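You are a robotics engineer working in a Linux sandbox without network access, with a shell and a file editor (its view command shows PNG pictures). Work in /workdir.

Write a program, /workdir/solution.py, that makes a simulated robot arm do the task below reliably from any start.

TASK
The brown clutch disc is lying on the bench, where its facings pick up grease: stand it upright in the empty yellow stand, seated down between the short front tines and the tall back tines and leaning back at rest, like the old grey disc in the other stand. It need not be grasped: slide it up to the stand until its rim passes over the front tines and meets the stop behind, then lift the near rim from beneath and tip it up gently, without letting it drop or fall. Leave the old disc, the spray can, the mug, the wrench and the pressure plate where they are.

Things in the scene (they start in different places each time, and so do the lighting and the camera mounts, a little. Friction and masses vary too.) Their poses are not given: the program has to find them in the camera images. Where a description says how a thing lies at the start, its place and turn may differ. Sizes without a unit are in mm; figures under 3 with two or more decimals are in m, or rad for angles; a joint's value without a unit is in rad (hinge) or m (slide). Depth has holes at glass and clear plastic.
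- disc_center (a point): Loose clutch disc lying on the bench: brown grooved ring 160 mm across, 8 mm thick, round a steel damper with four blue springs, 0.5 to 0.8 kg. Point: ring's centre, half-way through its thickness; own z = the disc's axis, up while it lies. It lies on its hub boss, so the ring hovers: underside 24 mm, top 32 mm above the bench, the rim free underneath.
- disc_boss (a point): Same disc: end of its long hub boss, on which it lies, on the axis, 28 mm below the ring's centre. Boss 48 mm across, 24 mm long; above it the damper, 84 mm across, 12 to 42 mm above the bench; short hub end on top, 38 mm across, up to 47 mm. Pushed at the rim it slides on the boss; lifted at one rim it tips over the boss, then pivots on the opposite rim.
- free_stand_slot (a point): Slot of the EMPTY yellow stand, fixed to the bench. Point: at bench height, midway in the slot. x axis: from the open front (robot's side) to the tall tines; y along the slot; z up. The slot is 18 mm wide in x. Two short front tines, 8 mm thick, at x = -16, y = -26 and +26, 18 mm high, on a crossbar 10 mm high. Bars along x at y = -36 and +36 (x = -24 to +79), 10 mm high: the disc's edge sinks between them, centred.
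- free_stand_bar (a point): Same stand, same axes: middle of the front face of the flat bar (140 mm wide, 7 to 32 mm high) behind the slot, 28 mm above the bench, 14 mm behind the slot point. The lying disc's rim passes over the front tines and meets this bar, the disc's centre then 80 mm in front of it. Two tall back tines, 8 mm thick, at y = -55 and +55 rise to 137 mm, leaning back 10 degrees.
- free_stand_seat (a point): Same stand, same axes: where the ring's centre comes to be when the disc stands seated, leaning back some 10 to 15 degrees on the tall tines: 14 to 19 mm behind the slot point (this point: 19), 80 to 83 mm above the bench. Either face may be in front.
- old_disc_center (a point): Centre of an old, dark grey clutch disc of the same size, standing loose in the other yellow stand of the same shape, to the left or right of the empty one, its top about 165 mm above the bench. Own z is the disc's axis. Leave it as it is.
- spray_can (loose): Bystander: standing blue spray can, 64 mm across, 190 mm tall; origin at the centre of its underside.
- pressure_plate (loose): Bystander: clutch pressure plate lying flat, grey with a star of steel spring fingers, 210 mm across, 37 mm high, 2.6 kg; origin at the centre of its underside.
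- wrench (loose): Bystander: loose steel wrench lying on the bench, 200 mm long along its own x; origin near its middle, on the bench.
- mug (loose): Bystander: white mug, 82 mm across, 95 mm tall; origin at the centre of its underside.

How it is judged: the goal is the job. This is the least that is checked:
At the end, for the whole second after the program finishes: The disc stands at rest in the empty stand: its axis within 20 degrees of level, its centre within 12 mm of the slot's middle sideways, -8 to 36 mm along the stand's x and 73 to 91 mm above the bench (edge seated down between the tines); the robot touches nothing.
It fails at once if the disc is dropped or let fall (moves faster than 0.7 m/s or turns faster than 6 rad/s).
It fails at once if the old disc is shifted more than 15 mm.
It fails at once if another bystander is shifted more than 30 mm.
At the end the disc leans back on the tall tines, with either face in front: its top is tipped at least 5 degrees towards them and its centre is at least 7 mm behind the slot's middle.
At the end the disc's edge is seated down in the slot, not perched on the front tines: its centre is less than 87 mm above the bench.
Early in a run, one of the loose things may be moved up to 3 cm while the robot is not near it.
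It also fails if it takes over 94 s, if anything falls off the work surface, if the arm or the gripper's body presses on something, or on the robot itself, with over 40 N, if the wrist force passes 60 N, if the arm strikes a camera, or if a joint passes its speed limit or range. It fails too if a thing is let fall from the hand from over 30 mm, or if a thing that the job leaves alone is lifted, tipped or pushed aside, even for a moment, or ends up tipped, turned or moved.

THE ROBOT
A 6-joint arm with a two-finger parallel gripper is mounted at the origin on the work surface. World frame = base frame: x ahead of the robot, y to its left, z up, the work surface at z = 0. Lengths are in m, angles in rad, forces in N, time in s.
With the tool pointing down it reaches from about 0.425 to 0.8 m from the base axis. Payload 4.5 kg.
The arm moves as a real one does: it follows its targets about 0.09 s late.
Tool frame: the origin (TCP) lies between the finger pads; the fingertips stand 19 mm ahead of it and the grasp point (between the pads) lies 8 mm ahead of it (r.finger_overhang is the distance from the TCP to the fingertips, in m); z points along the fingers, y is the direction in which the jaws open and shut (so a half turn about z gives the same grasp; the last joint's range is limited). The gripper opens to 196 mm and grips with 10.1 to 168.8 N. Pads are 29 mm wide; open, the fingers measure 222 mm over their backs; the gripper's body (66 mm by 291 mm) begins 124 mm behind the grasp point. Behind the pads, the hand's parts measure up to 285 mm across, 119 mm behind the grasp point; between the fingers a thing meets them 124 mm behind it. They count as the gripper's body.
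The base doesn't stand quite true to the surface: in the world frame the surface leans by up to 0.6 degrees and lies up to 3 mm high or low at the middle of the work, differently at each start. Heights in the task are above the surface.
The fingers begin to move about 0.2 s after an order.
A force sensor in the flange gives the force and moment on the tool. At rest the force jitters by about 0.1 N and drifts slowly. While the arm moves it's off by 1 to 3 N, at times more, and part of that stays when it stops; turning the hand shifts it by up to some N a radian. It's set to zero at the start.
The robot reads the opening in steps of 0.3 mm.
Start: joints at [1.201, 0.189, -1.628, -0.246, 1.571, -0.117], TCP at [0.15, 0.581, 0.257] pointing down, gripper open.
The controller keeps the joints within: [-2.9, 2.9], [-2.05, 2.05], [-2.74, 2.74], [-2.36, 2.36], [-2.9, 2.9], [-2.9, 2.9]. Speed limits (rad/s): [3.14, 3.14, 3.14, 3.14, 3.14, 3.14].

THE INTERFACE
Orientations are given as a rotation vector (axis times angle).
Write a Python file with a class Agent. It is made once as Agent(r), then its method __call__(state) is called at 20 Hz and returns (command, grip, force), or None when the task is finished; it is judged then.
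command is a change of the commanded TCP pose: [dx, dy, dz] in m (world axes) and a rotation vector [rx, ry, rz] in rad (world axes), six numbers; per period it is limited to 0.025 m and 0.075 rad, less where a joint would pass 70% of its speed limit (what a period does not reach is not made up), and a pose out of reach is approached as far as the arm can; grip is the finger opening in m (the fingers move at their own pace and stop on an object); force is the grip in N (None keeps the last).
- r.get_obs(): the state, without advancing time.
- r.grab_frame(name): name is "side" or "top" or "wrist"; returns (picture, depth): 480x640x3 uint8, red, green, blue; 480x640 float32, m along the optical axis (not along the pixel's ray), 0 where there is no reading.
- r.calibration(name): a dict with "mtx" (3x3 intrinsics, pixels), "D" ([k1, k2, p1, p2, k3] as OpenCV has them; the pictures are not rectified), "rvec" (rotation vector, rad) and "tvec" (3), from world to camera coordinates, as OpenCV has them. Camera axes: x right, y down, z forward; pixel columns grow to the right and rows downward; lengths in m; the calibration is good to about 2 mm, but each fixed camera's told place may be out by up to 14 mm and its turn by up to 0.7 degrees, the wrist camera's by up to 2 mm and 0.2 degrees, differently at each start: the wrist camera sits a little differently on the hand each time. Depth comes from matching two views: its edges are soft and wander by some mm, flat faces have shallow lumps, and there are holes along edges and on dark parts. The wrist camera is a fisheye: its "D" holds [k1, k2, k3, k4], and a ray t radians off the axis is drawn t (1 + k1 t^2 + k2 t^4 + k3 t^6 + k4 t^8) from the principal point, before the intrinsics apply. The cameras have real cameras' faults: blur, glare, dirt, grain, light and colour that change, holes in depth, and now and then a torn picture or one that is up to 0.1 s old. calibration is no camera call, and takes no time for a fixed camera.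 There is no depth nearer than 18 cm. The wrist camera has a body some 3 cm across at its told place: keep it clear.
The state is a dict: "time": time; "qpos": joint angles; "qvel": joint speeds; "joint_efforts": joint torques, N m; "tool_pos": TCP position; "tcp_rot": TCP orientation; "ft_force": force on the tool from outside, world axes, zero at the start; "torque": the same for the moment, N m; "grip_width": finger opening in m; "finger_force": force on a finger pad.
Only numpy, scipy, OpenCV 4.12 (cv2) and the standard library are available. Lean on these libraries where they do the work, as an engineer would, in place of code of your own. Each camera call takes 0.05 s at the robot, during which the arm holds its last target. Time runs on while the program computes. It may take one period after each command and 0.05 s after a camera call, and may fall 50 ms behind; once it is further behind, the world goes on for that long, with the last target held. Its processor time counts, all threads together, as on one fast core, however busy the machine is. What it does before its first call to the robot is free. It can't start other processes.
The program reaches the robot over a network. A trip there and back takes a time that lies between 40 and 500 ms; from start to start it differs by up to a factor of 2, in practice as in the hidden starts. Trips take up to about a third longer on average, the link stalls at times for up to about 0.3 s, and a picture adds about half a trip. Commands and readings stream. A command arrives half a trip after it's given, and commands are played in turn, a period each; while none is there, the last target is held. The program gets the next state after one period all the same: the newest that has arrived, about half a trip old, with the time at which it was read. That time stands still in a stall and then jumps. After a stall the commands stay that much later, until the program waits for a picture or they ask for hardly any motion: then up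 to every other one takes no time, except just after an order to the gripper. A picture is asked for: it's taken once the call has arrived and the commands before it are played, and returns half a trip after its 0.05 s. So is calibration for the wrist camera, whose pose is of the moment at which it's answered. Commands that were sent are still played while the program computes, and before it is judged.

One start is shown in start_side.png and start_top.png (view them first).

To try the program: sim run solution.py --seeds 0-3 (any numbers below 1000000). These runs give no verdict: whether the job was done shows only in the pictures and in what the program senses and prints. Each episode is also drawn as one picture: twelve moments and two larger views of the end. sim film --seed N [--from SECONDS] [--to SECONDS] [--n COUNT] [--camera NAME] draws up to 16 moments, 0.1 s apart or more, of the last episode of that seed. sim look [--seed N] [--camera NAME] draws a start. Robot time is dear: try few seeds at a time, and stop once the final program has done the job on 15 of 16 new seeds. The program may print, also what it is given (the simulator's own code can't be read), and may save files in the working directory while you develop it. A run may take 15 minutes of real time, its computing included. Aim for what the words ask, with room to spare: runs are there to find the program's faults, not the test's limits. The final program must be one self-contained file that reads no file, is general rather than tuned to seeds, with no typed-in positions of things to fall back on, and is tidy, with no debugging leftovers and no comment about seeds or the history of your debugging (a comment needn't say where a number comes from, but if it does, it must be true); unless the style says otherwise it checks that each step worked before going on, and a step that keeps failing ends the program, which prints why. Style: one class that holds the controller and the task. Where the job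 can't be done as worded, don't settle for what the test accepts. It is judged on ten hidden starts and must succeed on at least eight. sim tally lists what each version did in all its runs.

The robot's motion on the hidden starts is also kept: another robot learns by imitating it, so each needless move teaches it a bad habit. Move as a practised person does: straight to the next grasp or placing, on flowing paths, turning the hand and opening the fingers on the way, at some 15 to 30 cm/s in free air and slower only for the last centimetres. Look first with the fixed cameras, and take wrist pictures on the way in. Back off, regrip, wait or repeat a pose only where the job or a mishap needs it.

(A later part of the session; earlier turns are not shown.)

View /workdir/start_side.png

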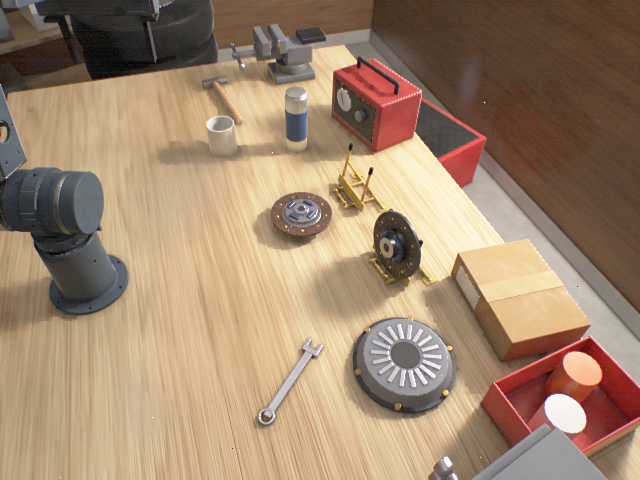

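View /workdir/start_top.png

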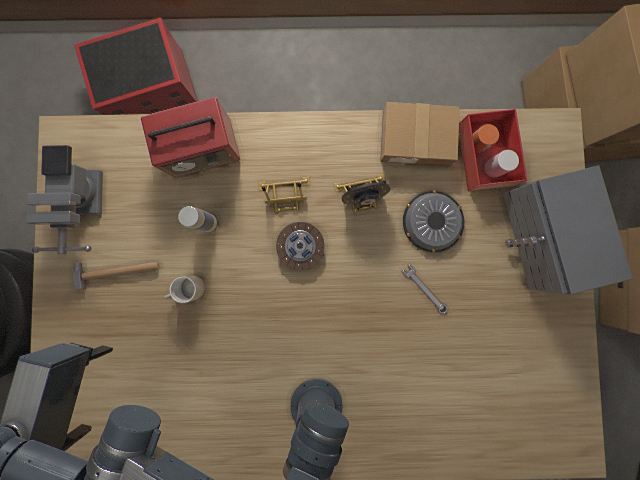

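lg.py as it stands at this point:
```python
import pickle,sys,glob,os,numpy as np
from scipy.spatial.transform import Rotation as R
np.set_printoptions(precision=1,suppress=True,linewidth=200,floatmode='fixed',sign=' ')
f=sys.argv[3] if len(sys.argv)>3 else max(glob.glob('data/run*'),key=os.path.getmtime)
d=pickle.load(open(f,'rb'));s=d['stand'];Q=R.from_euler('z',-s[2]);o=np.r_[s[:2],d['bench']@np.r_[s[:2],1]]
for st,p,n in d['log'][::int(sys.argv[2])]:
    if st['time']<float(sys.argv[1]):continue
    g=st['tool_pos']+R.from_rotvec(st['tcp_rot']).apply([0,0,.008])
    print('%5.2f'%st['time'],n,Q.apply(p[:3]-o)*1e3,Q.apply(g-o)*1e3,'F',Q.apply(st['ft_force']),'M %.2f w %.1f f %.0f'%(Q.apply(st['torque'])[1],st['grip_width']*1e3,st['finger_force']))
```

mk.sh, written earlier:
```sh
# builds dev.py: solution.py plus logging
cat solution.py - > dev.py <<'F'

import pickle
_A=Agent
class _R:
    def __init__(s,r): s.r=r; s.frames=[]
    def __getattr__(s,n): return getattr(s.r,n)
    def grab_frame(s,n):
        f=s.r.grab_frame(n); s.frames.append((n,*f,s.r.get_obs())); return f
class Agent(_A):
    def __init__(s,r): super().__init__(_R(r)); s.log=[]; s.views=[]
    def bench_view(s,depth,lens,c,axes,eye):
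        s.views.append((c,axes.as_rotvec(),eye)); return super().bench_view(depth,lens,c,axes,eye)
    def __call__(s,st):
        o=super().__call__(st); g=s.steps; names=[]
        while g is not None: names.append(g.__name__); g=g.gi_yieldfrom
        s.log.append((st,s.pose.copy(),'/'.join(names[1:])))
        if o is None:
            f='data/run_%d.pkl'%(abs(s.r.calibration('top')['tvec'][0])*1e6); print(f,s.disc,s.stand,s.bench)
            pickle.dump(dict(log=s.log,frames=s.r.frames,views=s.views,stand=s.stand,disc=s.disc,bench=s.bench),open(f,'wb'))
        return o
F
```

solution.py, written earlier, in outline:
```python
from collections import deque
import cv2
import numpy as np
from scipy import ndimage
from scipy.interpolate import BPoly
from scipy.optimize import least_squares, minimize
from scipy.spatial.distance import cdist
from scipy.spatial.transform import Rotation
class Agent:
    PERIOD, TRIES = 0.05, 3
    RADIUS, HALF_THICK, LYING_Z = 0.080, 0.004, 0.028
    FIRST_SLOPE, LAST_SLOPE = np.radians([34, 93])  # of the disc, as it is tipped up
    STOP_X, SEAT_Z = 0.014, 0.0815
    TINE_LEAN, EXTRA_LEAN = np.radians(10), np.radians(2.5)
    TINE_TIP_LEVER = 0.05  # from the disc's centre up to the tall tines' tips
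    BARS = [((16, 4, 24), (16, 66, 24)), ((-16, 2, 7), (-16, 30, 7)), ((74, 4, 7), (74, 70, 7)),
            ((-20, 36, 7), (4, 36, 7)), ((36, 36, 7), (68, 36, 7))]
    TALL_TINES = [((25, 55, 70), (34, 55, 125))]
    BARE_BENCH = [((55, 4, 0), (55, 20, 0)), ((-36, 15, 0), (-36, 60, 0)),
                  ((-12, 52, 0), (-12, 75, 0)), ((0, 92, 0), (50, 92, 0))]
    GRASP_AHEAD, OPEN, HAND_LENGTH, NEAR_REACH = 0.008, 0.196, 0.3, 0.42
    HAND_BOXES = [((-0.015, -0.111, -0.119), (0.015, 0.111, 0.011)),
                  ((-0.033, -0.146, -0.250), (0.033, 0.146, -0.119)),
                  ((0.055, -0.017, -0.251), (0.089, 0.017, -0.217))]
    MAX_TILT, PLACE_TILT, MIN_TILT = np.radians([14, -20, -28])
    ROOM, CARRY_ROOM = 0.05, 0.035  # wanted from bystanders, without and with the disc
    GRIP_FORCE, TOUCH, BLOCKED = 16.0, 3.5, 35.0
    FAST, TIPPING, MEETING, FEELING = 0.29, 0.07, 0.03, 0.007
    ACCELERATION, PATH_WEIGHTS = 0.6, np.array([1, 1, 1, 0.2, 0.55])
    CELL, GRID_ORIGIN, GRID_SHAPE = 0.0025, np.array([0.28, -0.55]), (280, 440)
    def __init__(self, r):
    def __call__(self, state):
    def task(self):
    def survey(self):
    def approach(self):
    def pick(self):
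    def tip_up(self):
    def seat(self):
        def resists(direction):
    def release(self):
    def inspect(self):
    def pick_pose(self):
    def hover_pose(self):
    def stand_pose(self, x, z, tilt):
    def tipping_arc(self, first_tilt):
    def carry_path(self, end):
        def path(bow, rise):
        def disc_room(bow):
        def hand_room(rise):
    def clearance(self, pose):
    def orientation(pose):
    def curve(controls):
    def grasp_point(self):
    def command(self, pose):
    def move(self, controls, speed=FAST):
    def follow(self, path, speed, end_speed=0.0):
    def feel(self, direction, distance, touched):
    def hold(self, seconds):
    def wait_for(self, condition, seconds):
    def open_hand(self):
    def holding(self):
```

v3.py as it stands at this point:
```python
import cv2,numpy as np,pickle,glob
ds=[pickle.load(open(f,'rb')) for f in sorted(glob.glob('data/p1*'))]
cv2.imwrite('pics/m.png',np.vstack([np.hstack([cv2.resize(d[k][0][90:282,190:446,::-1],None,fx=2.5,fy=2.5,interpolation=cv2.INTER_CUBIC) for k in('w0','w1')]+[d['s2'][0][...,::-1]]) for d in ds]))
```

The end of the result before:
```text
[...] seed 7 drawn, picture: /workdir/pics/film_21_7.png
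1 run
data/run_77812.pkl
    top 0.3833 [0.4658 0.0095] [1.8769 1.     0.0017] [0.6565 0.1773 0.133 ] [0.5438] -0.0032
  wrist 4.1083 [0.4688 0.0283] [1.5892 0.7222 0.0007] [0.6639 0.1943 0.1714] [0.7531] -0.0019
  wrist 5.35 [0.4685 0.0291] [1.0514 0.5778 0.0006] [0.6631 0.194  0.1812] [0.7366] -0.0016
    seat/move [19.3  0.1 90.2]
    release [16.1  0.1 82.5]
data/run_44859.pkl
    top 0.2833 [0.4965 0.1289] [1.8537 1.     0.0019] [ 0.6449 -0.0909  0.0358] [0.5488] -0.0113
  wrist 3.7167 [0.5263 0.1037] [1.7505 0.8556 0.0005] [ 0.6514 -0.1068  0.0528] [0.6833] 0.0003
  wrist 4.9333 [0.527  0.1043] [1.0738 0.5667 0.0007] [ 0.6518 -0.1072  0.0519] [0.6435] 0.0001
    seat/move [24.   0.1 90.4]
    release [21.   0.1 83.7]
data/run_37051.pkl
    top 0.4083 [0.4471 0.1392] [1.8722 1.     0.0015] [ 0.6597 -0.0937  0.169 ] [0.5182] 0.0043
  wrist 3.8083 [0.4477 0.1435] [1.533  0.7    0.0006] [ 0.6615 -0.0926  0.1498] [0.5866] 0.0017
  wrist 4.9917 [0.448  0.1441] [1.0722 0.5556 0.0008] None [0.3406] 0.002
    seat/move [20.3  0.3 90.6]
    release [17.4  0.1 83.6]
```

```bash
cd /workdir; cat solution.py - > fault.py <<'E'

_A=Agent
class Agent(_A):
    once=True
    def look_closely(s):
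        ok=super().look_closely()
        if s.once: s.disc=s.disc+[.010,0]; s.once=False
        return ok
E
sim run fault.py --seeds 8; sim run solution.py --seeds 200-203
```

```text
seed 8: ran (18.69 s, 0.19 s of it while the program computed)
  peaks (forces smoothed over 0.04 s; joint_speed as a share of its limit): {'wrist_N': 16.46, 'joint_speed': 0.54}
  printed:
    Trying again: the fingers did not close on the disc's diameter.
    The disc's top is 158 mm high, 35 mm behind the slot.
    Done: the disc stands in the stand.
seed 8 drawn, picture: /workdir/pics/film_22_8.png
1 run
seed 200: ran (15.31 s, 0.17 s of it while the program computed)
  peaks (forces smoothed over 0.04 s; joint_speed as a share of its limit): {'wrist_N': 15.0, 'joint_speed': 0.51}
  printed:
    The disc's top is 159 mm high, 31 mm behind the slot.
    Done: the disc stands in the stand.
seed 201: ran (16.03 s, 0.18 s of it while the program computed)
  peaks (forces smoothed over 0.04 s; joint_speed as a share of its limit): {'wrist_N': 26.28, 'joint_speed': 0.52}
  printed:
    The disc's top is 159 mm high, 31 mm behind the slot.
    Done: the disc stands in the stand.
seed 202: ran (14.96 s, 0.17 s of it while the program computed)
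  peaks (forces smoothed over 0.04 s; joint_speed as a share of its limit): {'wrist_N': 12.94, 'joint_speed': 0.48}
  printed:
    The disc's top is 159 mm high, 34 mm behind the slot.
    Done: the disc stands in the stand.
seed 203: ran (15.6 s, 0.19 s of it while the program computed)
  peaks (forces smoothed over 0.04 s; joint_speed as a share of its limit): {'wrist_N': 15.14, 'joint_speed': 0.51}
  printed:
    The disc's top is 158 mm high, 34 mm behind the slot.
    Done: the disc stands in the stand.
seed 200 drawn, picture: /workdir/pics/film_26_200.png
seed 201 drawn, picture: /workdir/pics/film_26_201.png
seed 202 drawn, picture: /workdir/pics/film_26_202.png
seed 203 drawn, picture: /workdir/pics/film_26_203.png
4 run
```

View /workdir/pics/film_26_201.png

```bash
cd /workdir; sim run solution.py --seeds 204-209
```

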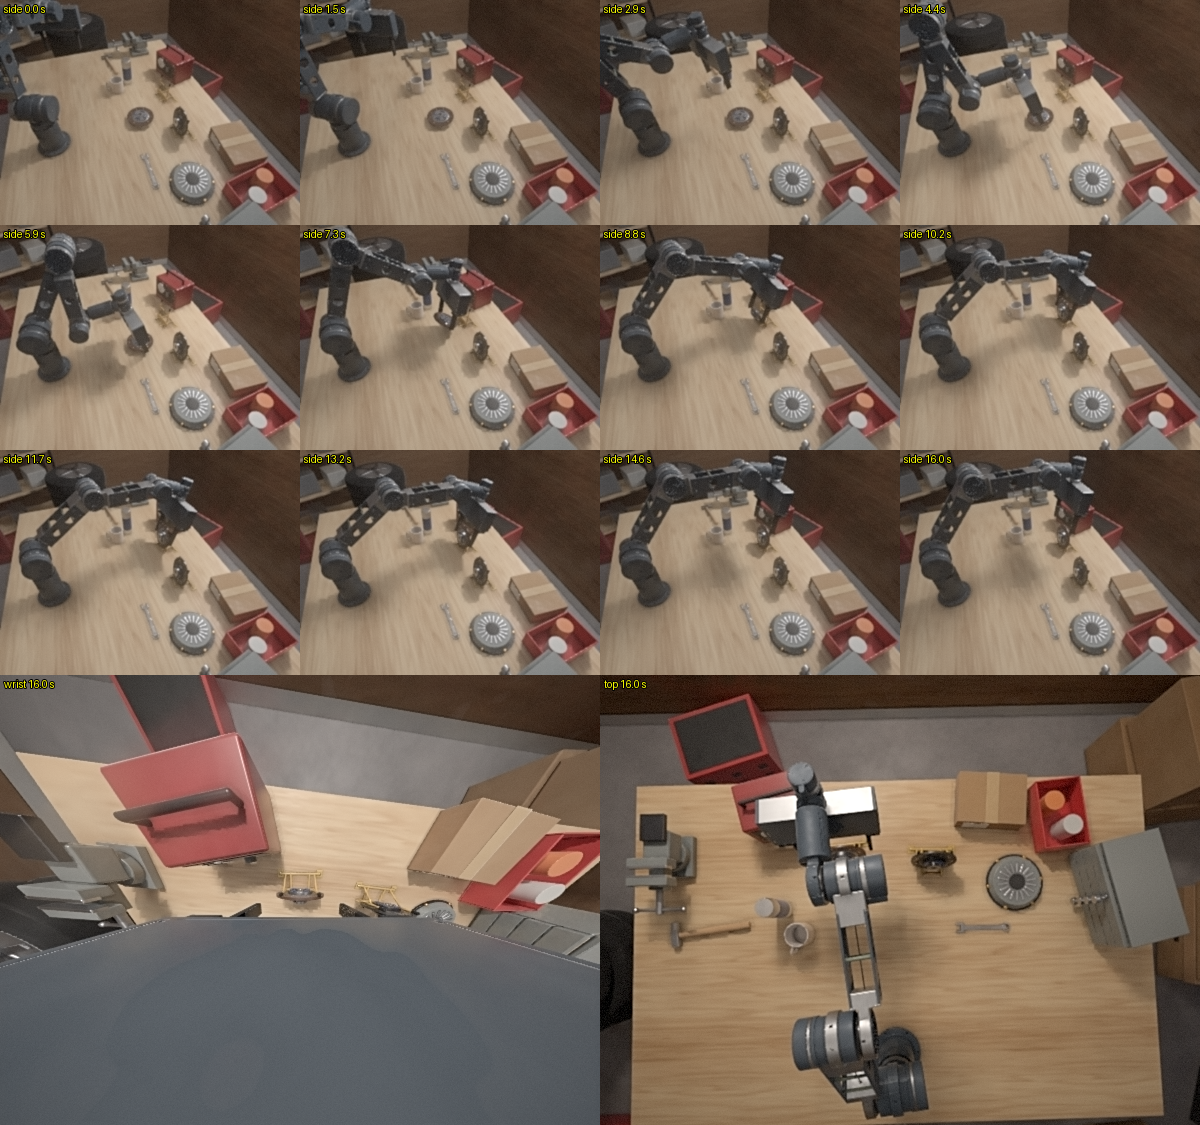

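```text
seed 204: ran (15.63 s, 0.27 s of it while the program computed)
  peaks (forces smoothed over 0.04 s; joint_speed as a share of its limit): {'wrist_N': 13.29, 'joint_speed': 0.49}
  printed:
    The disc's top is 159 mm high, 35 mm behind the slot.
    Done: the disc stands in the stand.
seed 205: ran (15.83 s, 0.23 s of it while the program computed)
  peaks (forces smoothed over 0.04 s; joint_speed as a share of its limit): {'wrist_N': 13.49, 'joint_speed': 0.41}
  printed:
    The disc's top is 160 mm high, 30 mm behind the slot.
    Done: the disc stands in the stand.
seed 206: ran (15.52 s, 0.23 s of it while the program computed)
  peaks (forces smoothed over 0.04 s; joint_speed as a share of its limit): {'wrist_N': 15.7, 'joint_speed': 0.47}
  printed:
    The disc's top is 159 mm high, 31 mm behind the slot.
    Done: the disc stands in the stand.
seed 207: ran (15.83 s, 0.24 s of it while the program computed)
  peaks (forces smoothed over 0.04 s; joint_speed as a share of its limit): {'wrist_N': 15.6, 'joint_speed': 0.5}
  printed:
    The disc's top is 159 mm high, 35 mm behind the slot.
    Done: the disc stands in the stand.
seed 208: ran (15.65 s, 0.18 s of it while the program computed)
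  peaks (forces smoothed over 0.04 s; joint_speed as a share of its limit): {'wrist_N': 14.45, 'joint_speed': 0.45}
  printed:
    The disc's top is 159 mm high, 35 mm behind the slot.
    Done: the disc stands in the stand.
seed 209: ran (15.84 s, 0.22 s of it while the program computed)
  peaks (forces smoothed over 0.04 s; joint_speed as a share of its limit): {'wrist_N': 15.16, 'joint_speed': 0.48}
  printed:
    The disc's top is 159 mm high, 34 mm behind the slot.
    Done: the disc stands in the stand.
seed 204 drawn, picture: /workdir/pics/film_32_204.png
seed 205 drawn, picture: /workdir/pics/film_32_205.png
seed 206 drawn, picture: /workdir/pics/film_32_206.png
seed 207 drawn, picture: /workdir/pics/film_32_207.png
seed 208 drawn, picture: /workdir/pics/film_32_208.png
seed 209 drawn, picture: /workdir/pics/film_32_209.png
6 run
```

```bash
cd /workdir; sh mk.sh; sim run dev.py --seeds 201; python3 lg.py 7.5 2 | head -66; python3 - <<'E'
import cv2,numpy as np,pickle,glob,os
from scipy.spatial.transform import Rotation as R
from solution import Agent
for f in sorted(glob.glob('data/run*'),key=os.path.getmtime):
  d=pickle.load(open(f,'rb'));a=Agent(None);c,ax,eye=d['views'][0]
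  v=a.bench_view(d['frames'][0][2],cv2,c,R.from_rotvec(ax),eye);s=a.find_stand(v);o=v['points'][v['height']>.06];o[:,:2]+=d['stand'][:2]-s[:2];o[:,2]+=d['bench']@np.r_[s[:2],1]
  a.obstacles=o[np.linalg.norm(o[:,:2]-d['stand'][:2],axis=1)>.11]
  print(f,d['stand'],min((round(a.clearance(p),4),st['time'],n) for st,p,n in d['log']))
E
```

```text
seed 201: ran (16.04 s, 0.19 s of it while the program computed)
  peaks (forces smoothed over 0.04 s; joint_speed as a share of its limit): {'wrist_N': 24.0, 'joint_speed': 0.53}
  printed:
    The disc's top is 159 mm high, 31 mm behind the slot.
    Done: the disc stands in the stand.
    data/run_1099.pkl [0.4948444  0.01621986] [0.68322188 0.16475103 0.08853513] [ 0.00526246  0.00546698 -0.00616809]
seed 201 drawn, picture: /workdir/pics/film_33_201.png
1 run
 7.50 tip_up/follow [-60.1  -0.0  63.5] [-99.1 -13.1  81.3] F [ 0.4  0.7 -4.9] M -1.21 w 159.5 f 16
 7.60 tip_up/follow [-57.4  -0.0  62.4] [-87.3  -6.3  76.3] F [ 0.9 -0.6 -4.9] M -1.39 w 159.5 f 16
 7.70 tip_up/follow [-54.6  -0.0  61.4] [-76.3  -2.4  71.2] F [ 1.3  1.6 -5.9] M -1.55 w 159.5 f 16
 7.79 tip_up/follow [-52.9  -0.0  64.0] [-68.5  -1.0  67.4] F [ 1.8 -0.4 -4.8] M -1.61 w 159.5 f 16
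 7.90 tip_up/follow [-50.9  -0.0  67.0] [-63.3  -0.5  65.2] F [ 0.2  0.2 -4.7] M -1.49 w 159.5 f 16
 8.00 tip_up/follow [-48.2  -0.0  70.5] [-60.1  -0.2  64.2] F [-0.1 -0.4 -5.0] M -1.41 w 159.5 f 16
 8.10 tip_up/follow [-44.7  -0.0  74.5] [-57.3   0.1  63.2] F [-1.5 -0.1 -3.8] M -0.67 w 159.5 f 16
 8.20 tip_up/follow [-40.1  -0.0  79.0] [-55.7   0.3  62.1] F [-4.4 -0.9 -4.1] M 0.01 w 159.5 f 16
 8.30 tip_up/follow [-34.1   0.0  82.5] [-53.4   0.4  64.3] F [-3.6 -0.8 -3.9] M -0.16 w 159.5 f 16
 8.40 tip_up/follow [-27.8   0.0  85.5] [-50.6   0.5  67.7] F [-1.8 -1.0 -4.4] M -0.75 w 159.5 f 16
 8.50 tip_up/follow [-21.2   0.0  87.7] [-47.8   0.6  71.3] F [-2.2 -1.1 -4.8] M -0.79 w 159.5 f 16
 8.60 tip_up/follow [-14.5   0.0  89.4] [-44.3   0.8  75.2] F [-1.5 -0.6 -5.1] M -0.80 w 159.5 f 16
 8.69 tip_up/follow [-7.6 -0.0 90.3] [-40.1   1.0  79.2] F [-2.0 -0.4 -4.5] M -0.69 w 159.5 f 16
 8.80 tip_up/follow [-0.9 -0.0 90.7] [-33.7   1.2  83.4] F [-2.4 -0.3 -4.0] M -0.69 w 159.5 f 16
 8.90 tip_up/follow [  4.3   0.0  90.5] [-27.4   1.3  86.3] F [-1.8 -0.3 -4.2] M -0.75 w 159.5 f 16
 9.00 tip_up/follow [  8.1   0.0  90.2] [-20.8   1.3  88.6] F [-2.5 -0.1 -3.3] M -0.80 w 159.5 f 16
 9.10 tip_up/follow [10.9 -0.0 90.0] [-14.0   1.4  90.2] F [-1.5 -0.2 -5.1] M -0.83 w 159.5 f 16
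 9.20 tip_up/follow [12.9 -0.0 90.1] [-7.1  1.4 91.2] F [-1.8 -0.2 -4.5] M -0.89 w 159.5 f 16
 9.29 tip_up/follow [14.2 -0.0 90.1] [-1.1  1.4 91.5] F [-0.7  0.1 -4.9] M -0.95 w 159.5 f 16
 9.39 seat/feel [14.9 -0.0 90.1] [  4.2   1.4  91.4] F [-0.4 -0.1 -4.1] M -0.97 w 159.5 f 16
 9.50 seat/feel [15.6 -0.0 90.1] [  8.3   1.3  91.0] F [-0.4 -0.0 -4.9] M -0.98 w 159.5 f 16
 9.60 seat/feel [16.3 -0.0 90.1] [ 11.0   1.0  90.6] F [-1.3 -0.1 -4.8] M -0.98 w 159.5 f 16
 9.70 seat/feel [17.0 -0.0 90.1] [ 13.0   0.8  90.6] F [-0.5 -0.2 -5.2] M -0.97 w 159.5 f 16
 9.80 seat/feel [17.7 -0.0 90.1] [ 14.3   0.6  90.6] F [-1.4 -0.0 -5.2] M -0.97 w 159.5 f 16
 9.90 seat/feel [18.4 -0.0 90.1] [ 15.1   0.5  90.6] F [-1.2 -0.5 -5.3] M -0.93 w 159.5 f 16
10.00 seat/feel [19.1 -0.0 90.1] [ 15.8   0.4  90.6] F [-0.4 -0.6 -5.3] M -0.92 w 159.5 f 16
10.10 seat/feel [19.8 -0.0 90.1] [ 16.5   0.4  90.6] F [-0.3 -0.5 -5.3] M -0.91 w 159.5 f 16
10.19 seat/feel [20.5 -0.0 90.1] [ 17.1   0.4  90.6] F [-0.6 -0.5 -5.7] M -0.94 w 159.5 f 16
10.29 seat/feel [21.2 -0.0 90.1] [ 17.8   0.3  90.6] F [-1.0 -0.3 -5.3] M -0.93 w 159.5 f 16
10.40 seat/feel [21.9 -0.0 90.1] [ 18.6   0.3  90.6] F [-1.1 -0.2 -5.0] M -0.92 w 159.5 f 16
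10.50 seat/feel [22.6 -0.0 90.1] [ 19.2   0.3  90.6] F [-2.0 -0.5 -5.2] M -0.69 w 159.5 f 16
10.60 seat/move/follow [22.0 -0.0 89.9] [ 19.3   0.3  90.4] F [-7.9 -0.4 -2.1] M 1.13 w 159.5 f 16
10.70 seat/move/follow [20.5 -0.0 89.4] [ 19.4   0.3  90.1] F [-12.6  -0.5  -0.0] M 2.48 w 159.5 f 16
10.80 seat/move/follow [18.9 -0.0 88.9] [ 19.4   0.3  89.8] F [-17.0  -0.3   1.2] M 3.81 w 159.5 f 16
10.90 seat/move/follow [17.4 -0.0 88.3] [ 19.4   0.3  89.5] F [-22.0  -0.3   3.1] M 5.22 w 159.5 f 16
11.00 seat/move/follow [16.8 -0.0 88.1] [ 19.4   0.4  89.3] F [-23.9  -0.6   3.5] M 5.67 w 159.5 f 16
11.10 seat/wait_for [16.8 -0.0 88.1] [ 19.4   0.4  89.3] F [-17.3  -0.1   0.2] M 3.64 w 159.5 f 16
11.20 seat/wait_for [16.8 -0.0 88.1] [ 19.3   0.3  89.3] F [-7.5  0.8 -3.6] M 0.68 w 159.5 f 16
11.30 seat/feel [16.6 -0.0 87.4] [ 19.2   0.2  89.4] F [ 0.4 -0.7 -5.3] M -1.55 w 159.5 f 16
11.40 seat/feel [16.5 -0.0 86.8] [18.1 -0.1 89.2] F [ 0.5 -0.1 -4.9] M -1.56 w 159.5 f 16
11.50 seat/feel [16.4 -0.0 86.1] [ 17.2   0.0  88.6] F [ 0.7 -0.0 -5.5] M -1.58 w 159.5 f 16
11.60 seat/feel [16.3 -0.0 85.4] [ 17.2   0.1  88.6] F [ 0.5  0.2 -5.2] M -1.59 w 159.5 f 16
11.70 seat/feel [16.2 -0.0 84.7] [ 17.0   0.2  88.2] F [ 0.6 -0.1 -4.9] M -1.58 w 159.5 f 16
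11.80 seat/feel [16.0 -0.0 84.0] [ 16.7   0.2  87.0] F [ 0.6 -0.0 -4.5] M -1.57 w 159.5 f 16
11.90 seat/feel [15.9 -0.0 83.3] [ 16.4   0.2  85.9] F [ 0.8 -0.2 -4.5] M -1.59 w 159.5 f 16
12.00 seat/feel [15.8 -0.0 82.6] [ 16.2   0.2  85.0] F [ 0.4 -0.0 -5.4] M -1.59 w 159.5 f 16
12.09 seat/feel [15.7 -0.0 81.9] [ 16.2   0.2  84.7] F [ 0.6  0.4 -5.0] M -1.60 w 159.5 f 16
12.20 seat/feel [15.6 -0.0 81.2] [ 16.2   0.2  84.2] F [ 0.8  0.1 -5.0] M -1.59 w 159.5 f 16
12.30 seat/feel [15.4 -0.0 80.5] [ 16.1   0.2  83.7] F [ 1.0  0.2 -5.1] M -1.58 w 159.5 f 16
12.40 seat/feel [15.3 -0.0 79.9] [ 16.0   0.2  83.1] F [ 1.1  0.1 -4.8] M -1.58 w 159.5 f 16
12.50 seat/feel [15.2 -0.0 79.2] [ 15.9   0.3  82.5] F [ 1.0 -0.0 -3.3] M -1.42 w 159.5 f 16
12.60 release/open_hand/wait_for [15.1 -0.0 78.8] [ 16.2   0.3  82.3] F [ 0.9  0.1 -0.2] M -1.18 w 159.5 f 16
12.70 release/open_hand/wait_for [15.1 -0.0 78.8] [ 16.4   0.3  82.1] F [ 1.3  0.2  3.2] M -0.85 w 159.5 f 16
12.80 release/open_hand/wait_for [15.1 -0.0 78.8] [ 16.6   0.4  81.9] F [ 0.8  0.3  8.3] M -0.18 w 159.5 f 16
12.90 release/open_hand/wait_for [15.1 -0.0 78.8] [ 16.6   0.4  81.8] F [-0.9  0.2 12.7] M 0.76 w 159.5 f 16
13.00 release/open_hand/wait_for [15.1 -0.0 78.8] [ 16.7   0.4  81.8] F [-1.4 -0.0 12.9] M 0.87 w 159.5 f 16
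13.10 release/open_hand/wait_for [15.1 -0.0 78.8] [ 16.5   0.4  81.5] F [ 1.4 -1.3 -0.7] M -1.07 w 162.2 f 0
13.20 release/move/follow [15.1 -0.0 81.6] [ 15.9   0.3  80.9] F [ 0.6 -0.9 -0.3] M -1.00 w 180.1 f 0
13.30 release/move/follow [15.1 -0.0 89.8] [ 15.8   0.3  80.6] F [ 0.7 -0.7  0.1] M -1.00 w 193.8 f 0
13.40 release/move/follow [ 15.1  -0.0 102.8] [ 15.6   0.3  80.1] F [ 0.9 -0.3  0.2] M -1.01 w 195.9 f 0
13.50 release/move/follow [ 15.1  -0.0 119.6] [ 15.4   0.3  79.8] F [ 0.8 -0.6  0.3] M -1.04 w 195.9 f 0
13.60 release/move/follow [ 15.1  -0.0 138.5] [ 14.7   0.3  81.6] F [ 0.5 -0.4 -0.5] M -1.04 w 195.9 f 0
13.70 release/move/follow [ 15.1  -0.0 156.7] [ 14.3   0.3  88.6] F [-0.1 -0.7 -3.3] M -1.09 w 195.9 f 0
13.80 release/move/follow [ 15.1  -0.0 170.1] [  14.8    0.3  102.3] F [ 1.6  0.9 -2.0] M -1.09 w 195.9 f 0
13.90 release/move/follow [ 15.1  -0.0 179.5] [  15.3    0.4  120.2] F [ 0.4 -0.4 -1.6] M -1.00 w 195.9 f 0
13.99 release/move/follow [ 15.1  -0.0 185.5] [  15.4    0.4  137.7] F [ 0.6  0.7  0.3] M -0.90 w 195.9 f 0
data/run_77812.pkl [0.66387015 0.19429783 0.17139679] (np.float64(0.026), 7.6, 'tip_up/follow')
data/run_44859.pkl [ 0.65136321 -0.10675349  0.05280574] (np.float64(0.0459), 9.7833, 'seat/feel')
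data/run_37051.pkl [ 0.66150452 -0.09255036  0.1497658 ] (np.float64(0.0548), 12.3417, 'seat/feel')
data/run_1099.pkl [0.68322188 0.16475103 0.08853513] (np.float64(0.0425), 12.5, 'seat/feel')
```

```bash
cd /workdir; sim run solution.py --seeds 210-215; python3 - <<'E'
import cv2,glob,numpy as np
T=[]
for s in range(200,216):
    im=cv2.imread(sorted(glob.glob(f'pics/film_*_{s}.png'))[0])
    t=np.hstack([cv2.resize(a,(220,250),interpolation=cv2.INTER_CUBIC) for a in(im[40:215,90:244],im[490:665,990:1144],im[840:931,260:340])])
    cv2.putText(t,str(s),(4,240),0,.7,(0,255,255),2);T.append(t)
T+=[T[0]*0]*2
cv2.imwrite('pics/m.png',np.vstack([np.hstack(T[i:i+3]) for i in range(0,18,3)]))
E
sim tally | tail -30; grep -n -i -E 'dbg|seed|pickle|open\(' solution.py; awk 'length>120' solution.py; head -10 solution.py
```

View /workdir/pics/m.png

```text
seed 210: ran (15.15 s, 0.1 s of it while the program computed)
  peaks (forces smoothed over 0.04 s; joint_speed as a share of its limit): {'wrist_N': 11.97, 'joint_speed': 0.47}
  printed:
    The disc's top is 159 mm high, 33 mm behind the slot.
    Done: the disc stands in the stand.
seed 211: ran (15.43 s, 0.16 s of it while the program computed)
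  peaks (forces smoothed over 0.04 s; joint_speed as a share of its limit): {'wrist_N': 18.99, 'joint_speed': 0.51}
  printed:
    The disc's top is 160 mm high, 33 mm behind the slot.
    Done: the disc stands in the stand.
seed 212: ran (15.57 s, 0.14 s of it while the program computed)
  peaks (forces smoothed over 0.04 s; joint_speed as a share of its limit): {'wrist_N': 14.26, 'joint_speed': 0.49}
  printed:
    The disc's top is 158 mm high, 34 mm behind the slot.
    Done: the disc stands in the stand.
seed 213: ran (15.33 s, 0.2 s of it while the program computed)
  peaks (forces smoothed over 0.04 s; joint_speed as a share of its limit): {'wrist_N': 12.79, 'joint_speed': 0.5}
  printed:
    The disc's top is 159 mm high, 31 mm behind the slot.
    Done: the disc stands in the stand.
seed 214: ran (16.52 s, 0.16 s of it while the program computed)
  peaks (forces smoothed over 0.04 s; joint_speed as a share of its limit): {'wrist_N': 18.69, 'joint_speed': 0.39}
  printed:
    The disc's top is 159 mm high, 34 mm behind the slot.
    Done: the disc stands in the stand.
seed 215: ran (16.64 s, 0.2 s of it while the program computed)
  peaks (forces smoothed over 0.04 s; joint_speed as a share of its limit): {'wrist_N': 14.03, 'joint_speed': 0.38}
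  printed:
    The disc's top is 159 mm high, 33 mm behind the slot.
    Done: the disc stands in the stand.
seed 210 drawn, picture: /workdir/pics/film_39_210.png
seed 211 drawn, picture: /workdir/pics/film_39_211.png
seed 212 drawn, picture: /workdir/pics/film_39_212.png
seed 213 drawn, picture: /workdir/pics/film_39_213.png
seed 214 drawn, picture: /workdir/pics/film_39_214.png
seed 215 drawn, picture: /workdir/pics/film_39_215.png
6 run
version 1, probe0.py: 4 runs, on seeds 0-3; peak wrist force 0 N, highest fall 0 mm, largest shift of a thing to be left alone 0 mm
version 2, probe1.py: 3 runs, on seeds 6,8-9; peak wrist force 8 N, highest fall 0 mm, largest shift of a thing to be left alone 0 mm
version 3, dev.py: 1 runs, on seeds 0; peak wrist force 17 N, highest fall 0 mm, largest shift of a thing to be left alone 0 mm
version 4, dev.py: 3 runs, on seeds 1-2,8; peak wrist force 14 N, highest fall 0 mm, largest shift of a thing to be left alone 0 mm
version 5, dev.py: 2 runs, on seeds 3,5; peak wrist force 17 N, highest fall 0 mm, largest shift of a thing to be left alone 0 mm
version 6, solution.py: 4 runs, on seeds 100-103; peak wrist force 53 N, highest fall 0 mm, largest shift of a thing to be left alone 0 mm
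version 7, dev.py: 1 runs, on seeds 100; peak wrist force 52 N, highest fall 0 mm, largest shift of a thing to be left alone 0 mm
version 8, dev.py: 4 runs, on seeds 1,7,100,201; peak wrist force 24 N, highest fall 0 mm, largest shift of a thing to be left alone 0 mm
version 9, fault.py: 1 runs, on seeds 8; peak wrist force 16 N, highest fall 0 mm, largest shift of a thing to be left alone 0 mm
version 10, solution.py as it stands: 16 runs, on seeds 200-215; peak wrist force 26 N, highest fall 0 mm, largest shift of a thing to be left alone 0 mm
"""Stand the loose clutch disc upright in the empty stand.

The pads hold the disc by its edge, at the two ends of a diameter, clear of the
facings. The far rim is brought over the front tines to the stop. With a light
grip the pads then act as trunnions: the disc tips up about its far rim until
it meets the tall tines, is lowered into the slot, and only then let go.

A pose is (x, y, z, yaw, tilt) of the grasp point. The jaws are level and open
across the heading `yaw`; a positive tilt points the fingers ahead.
"""
```

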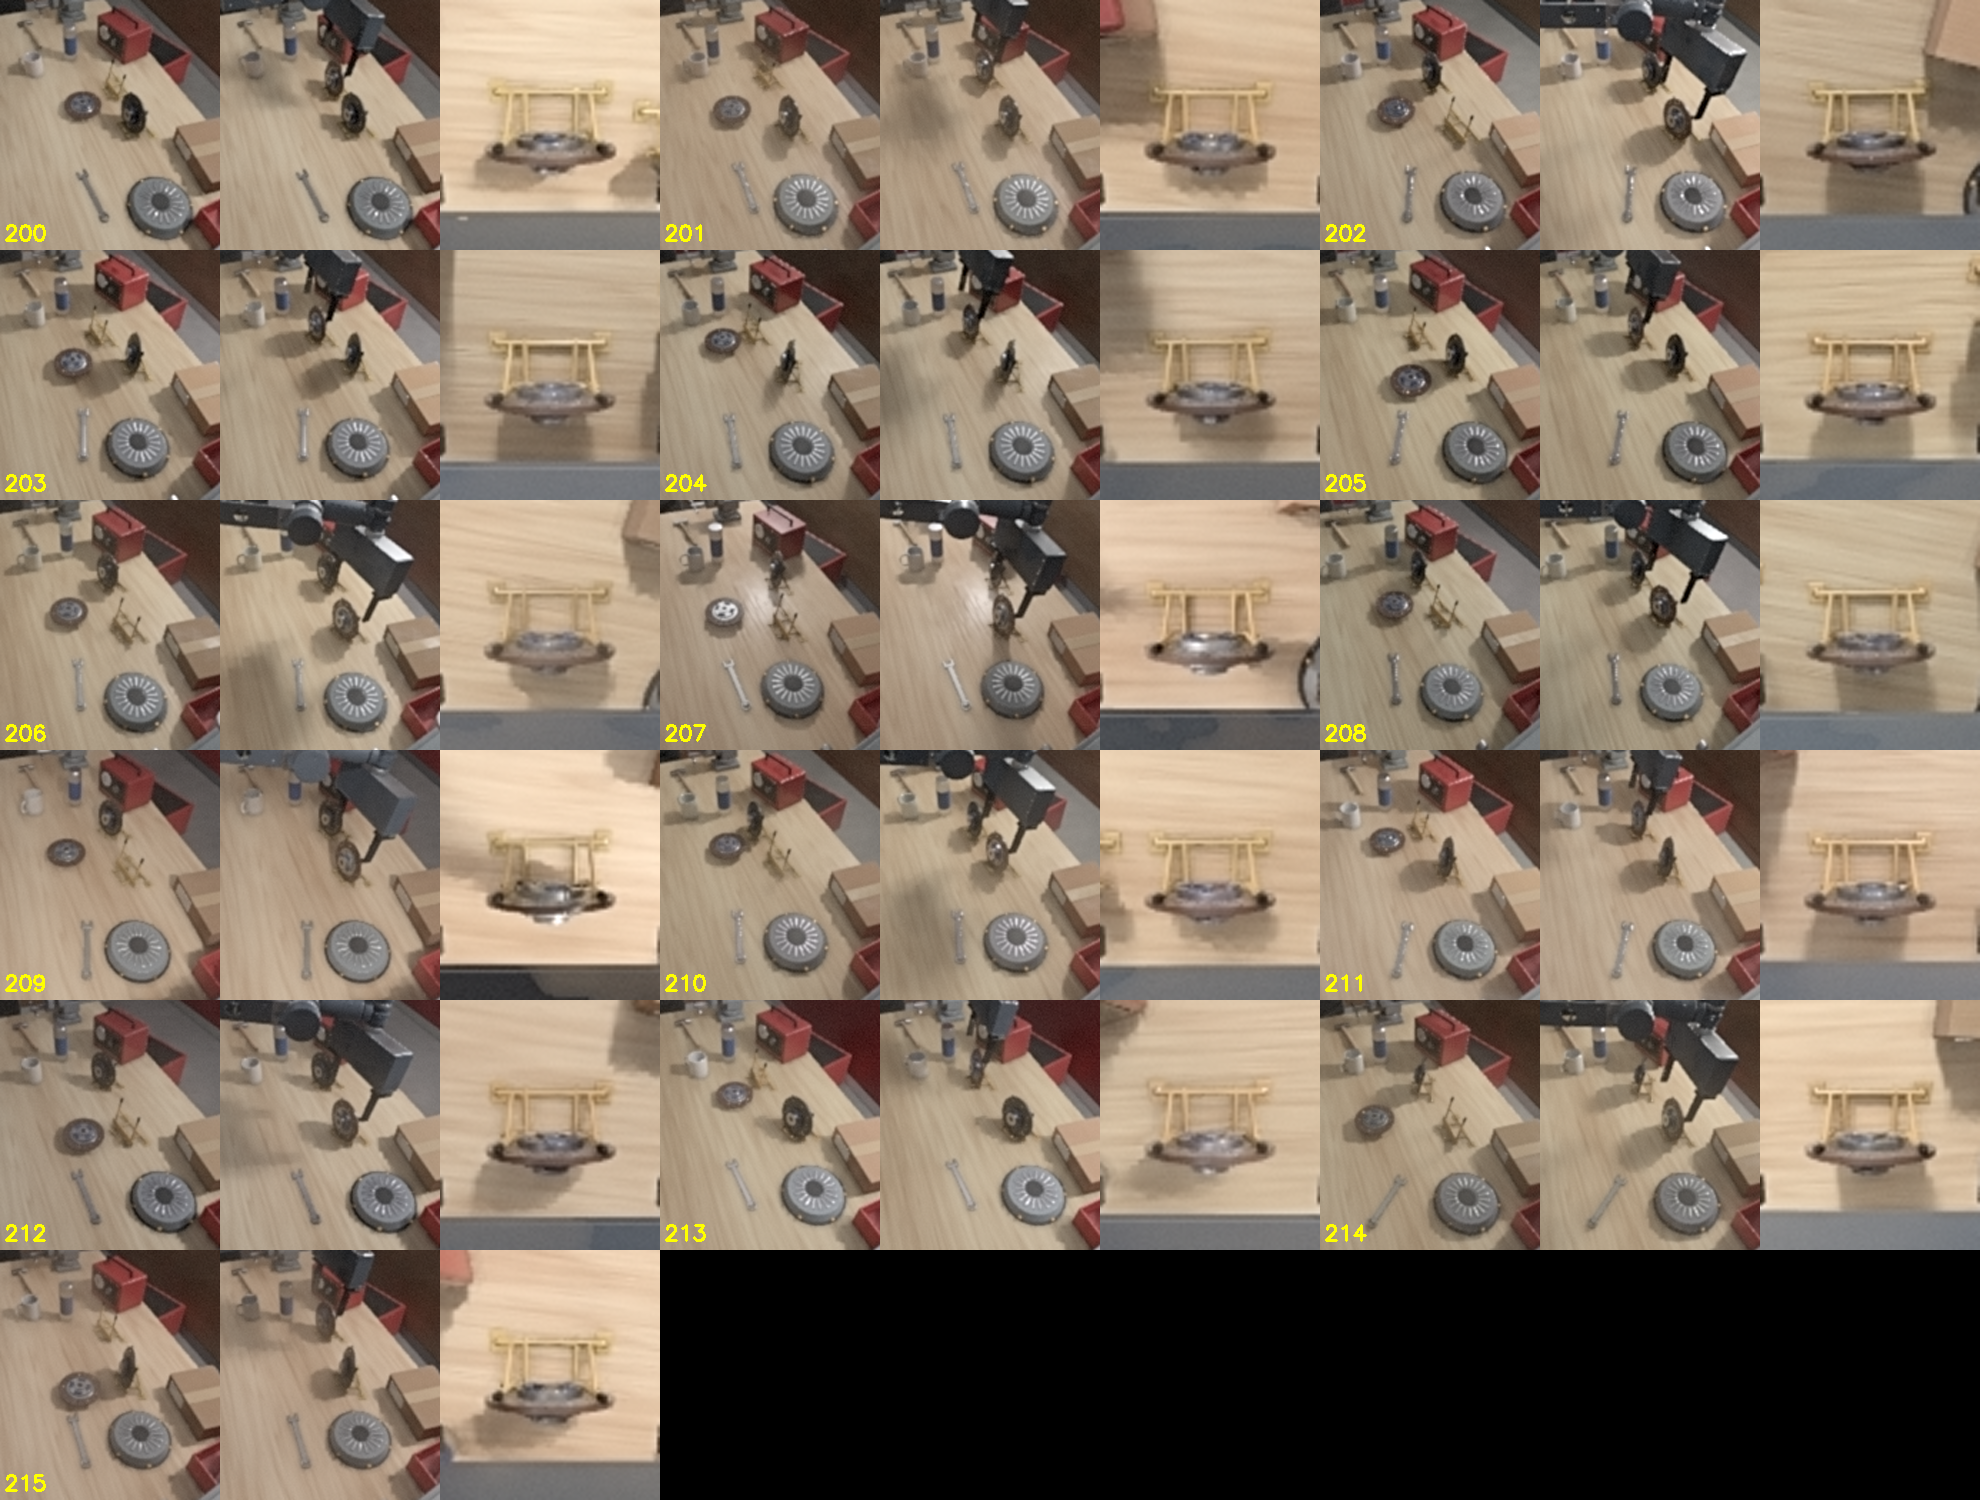

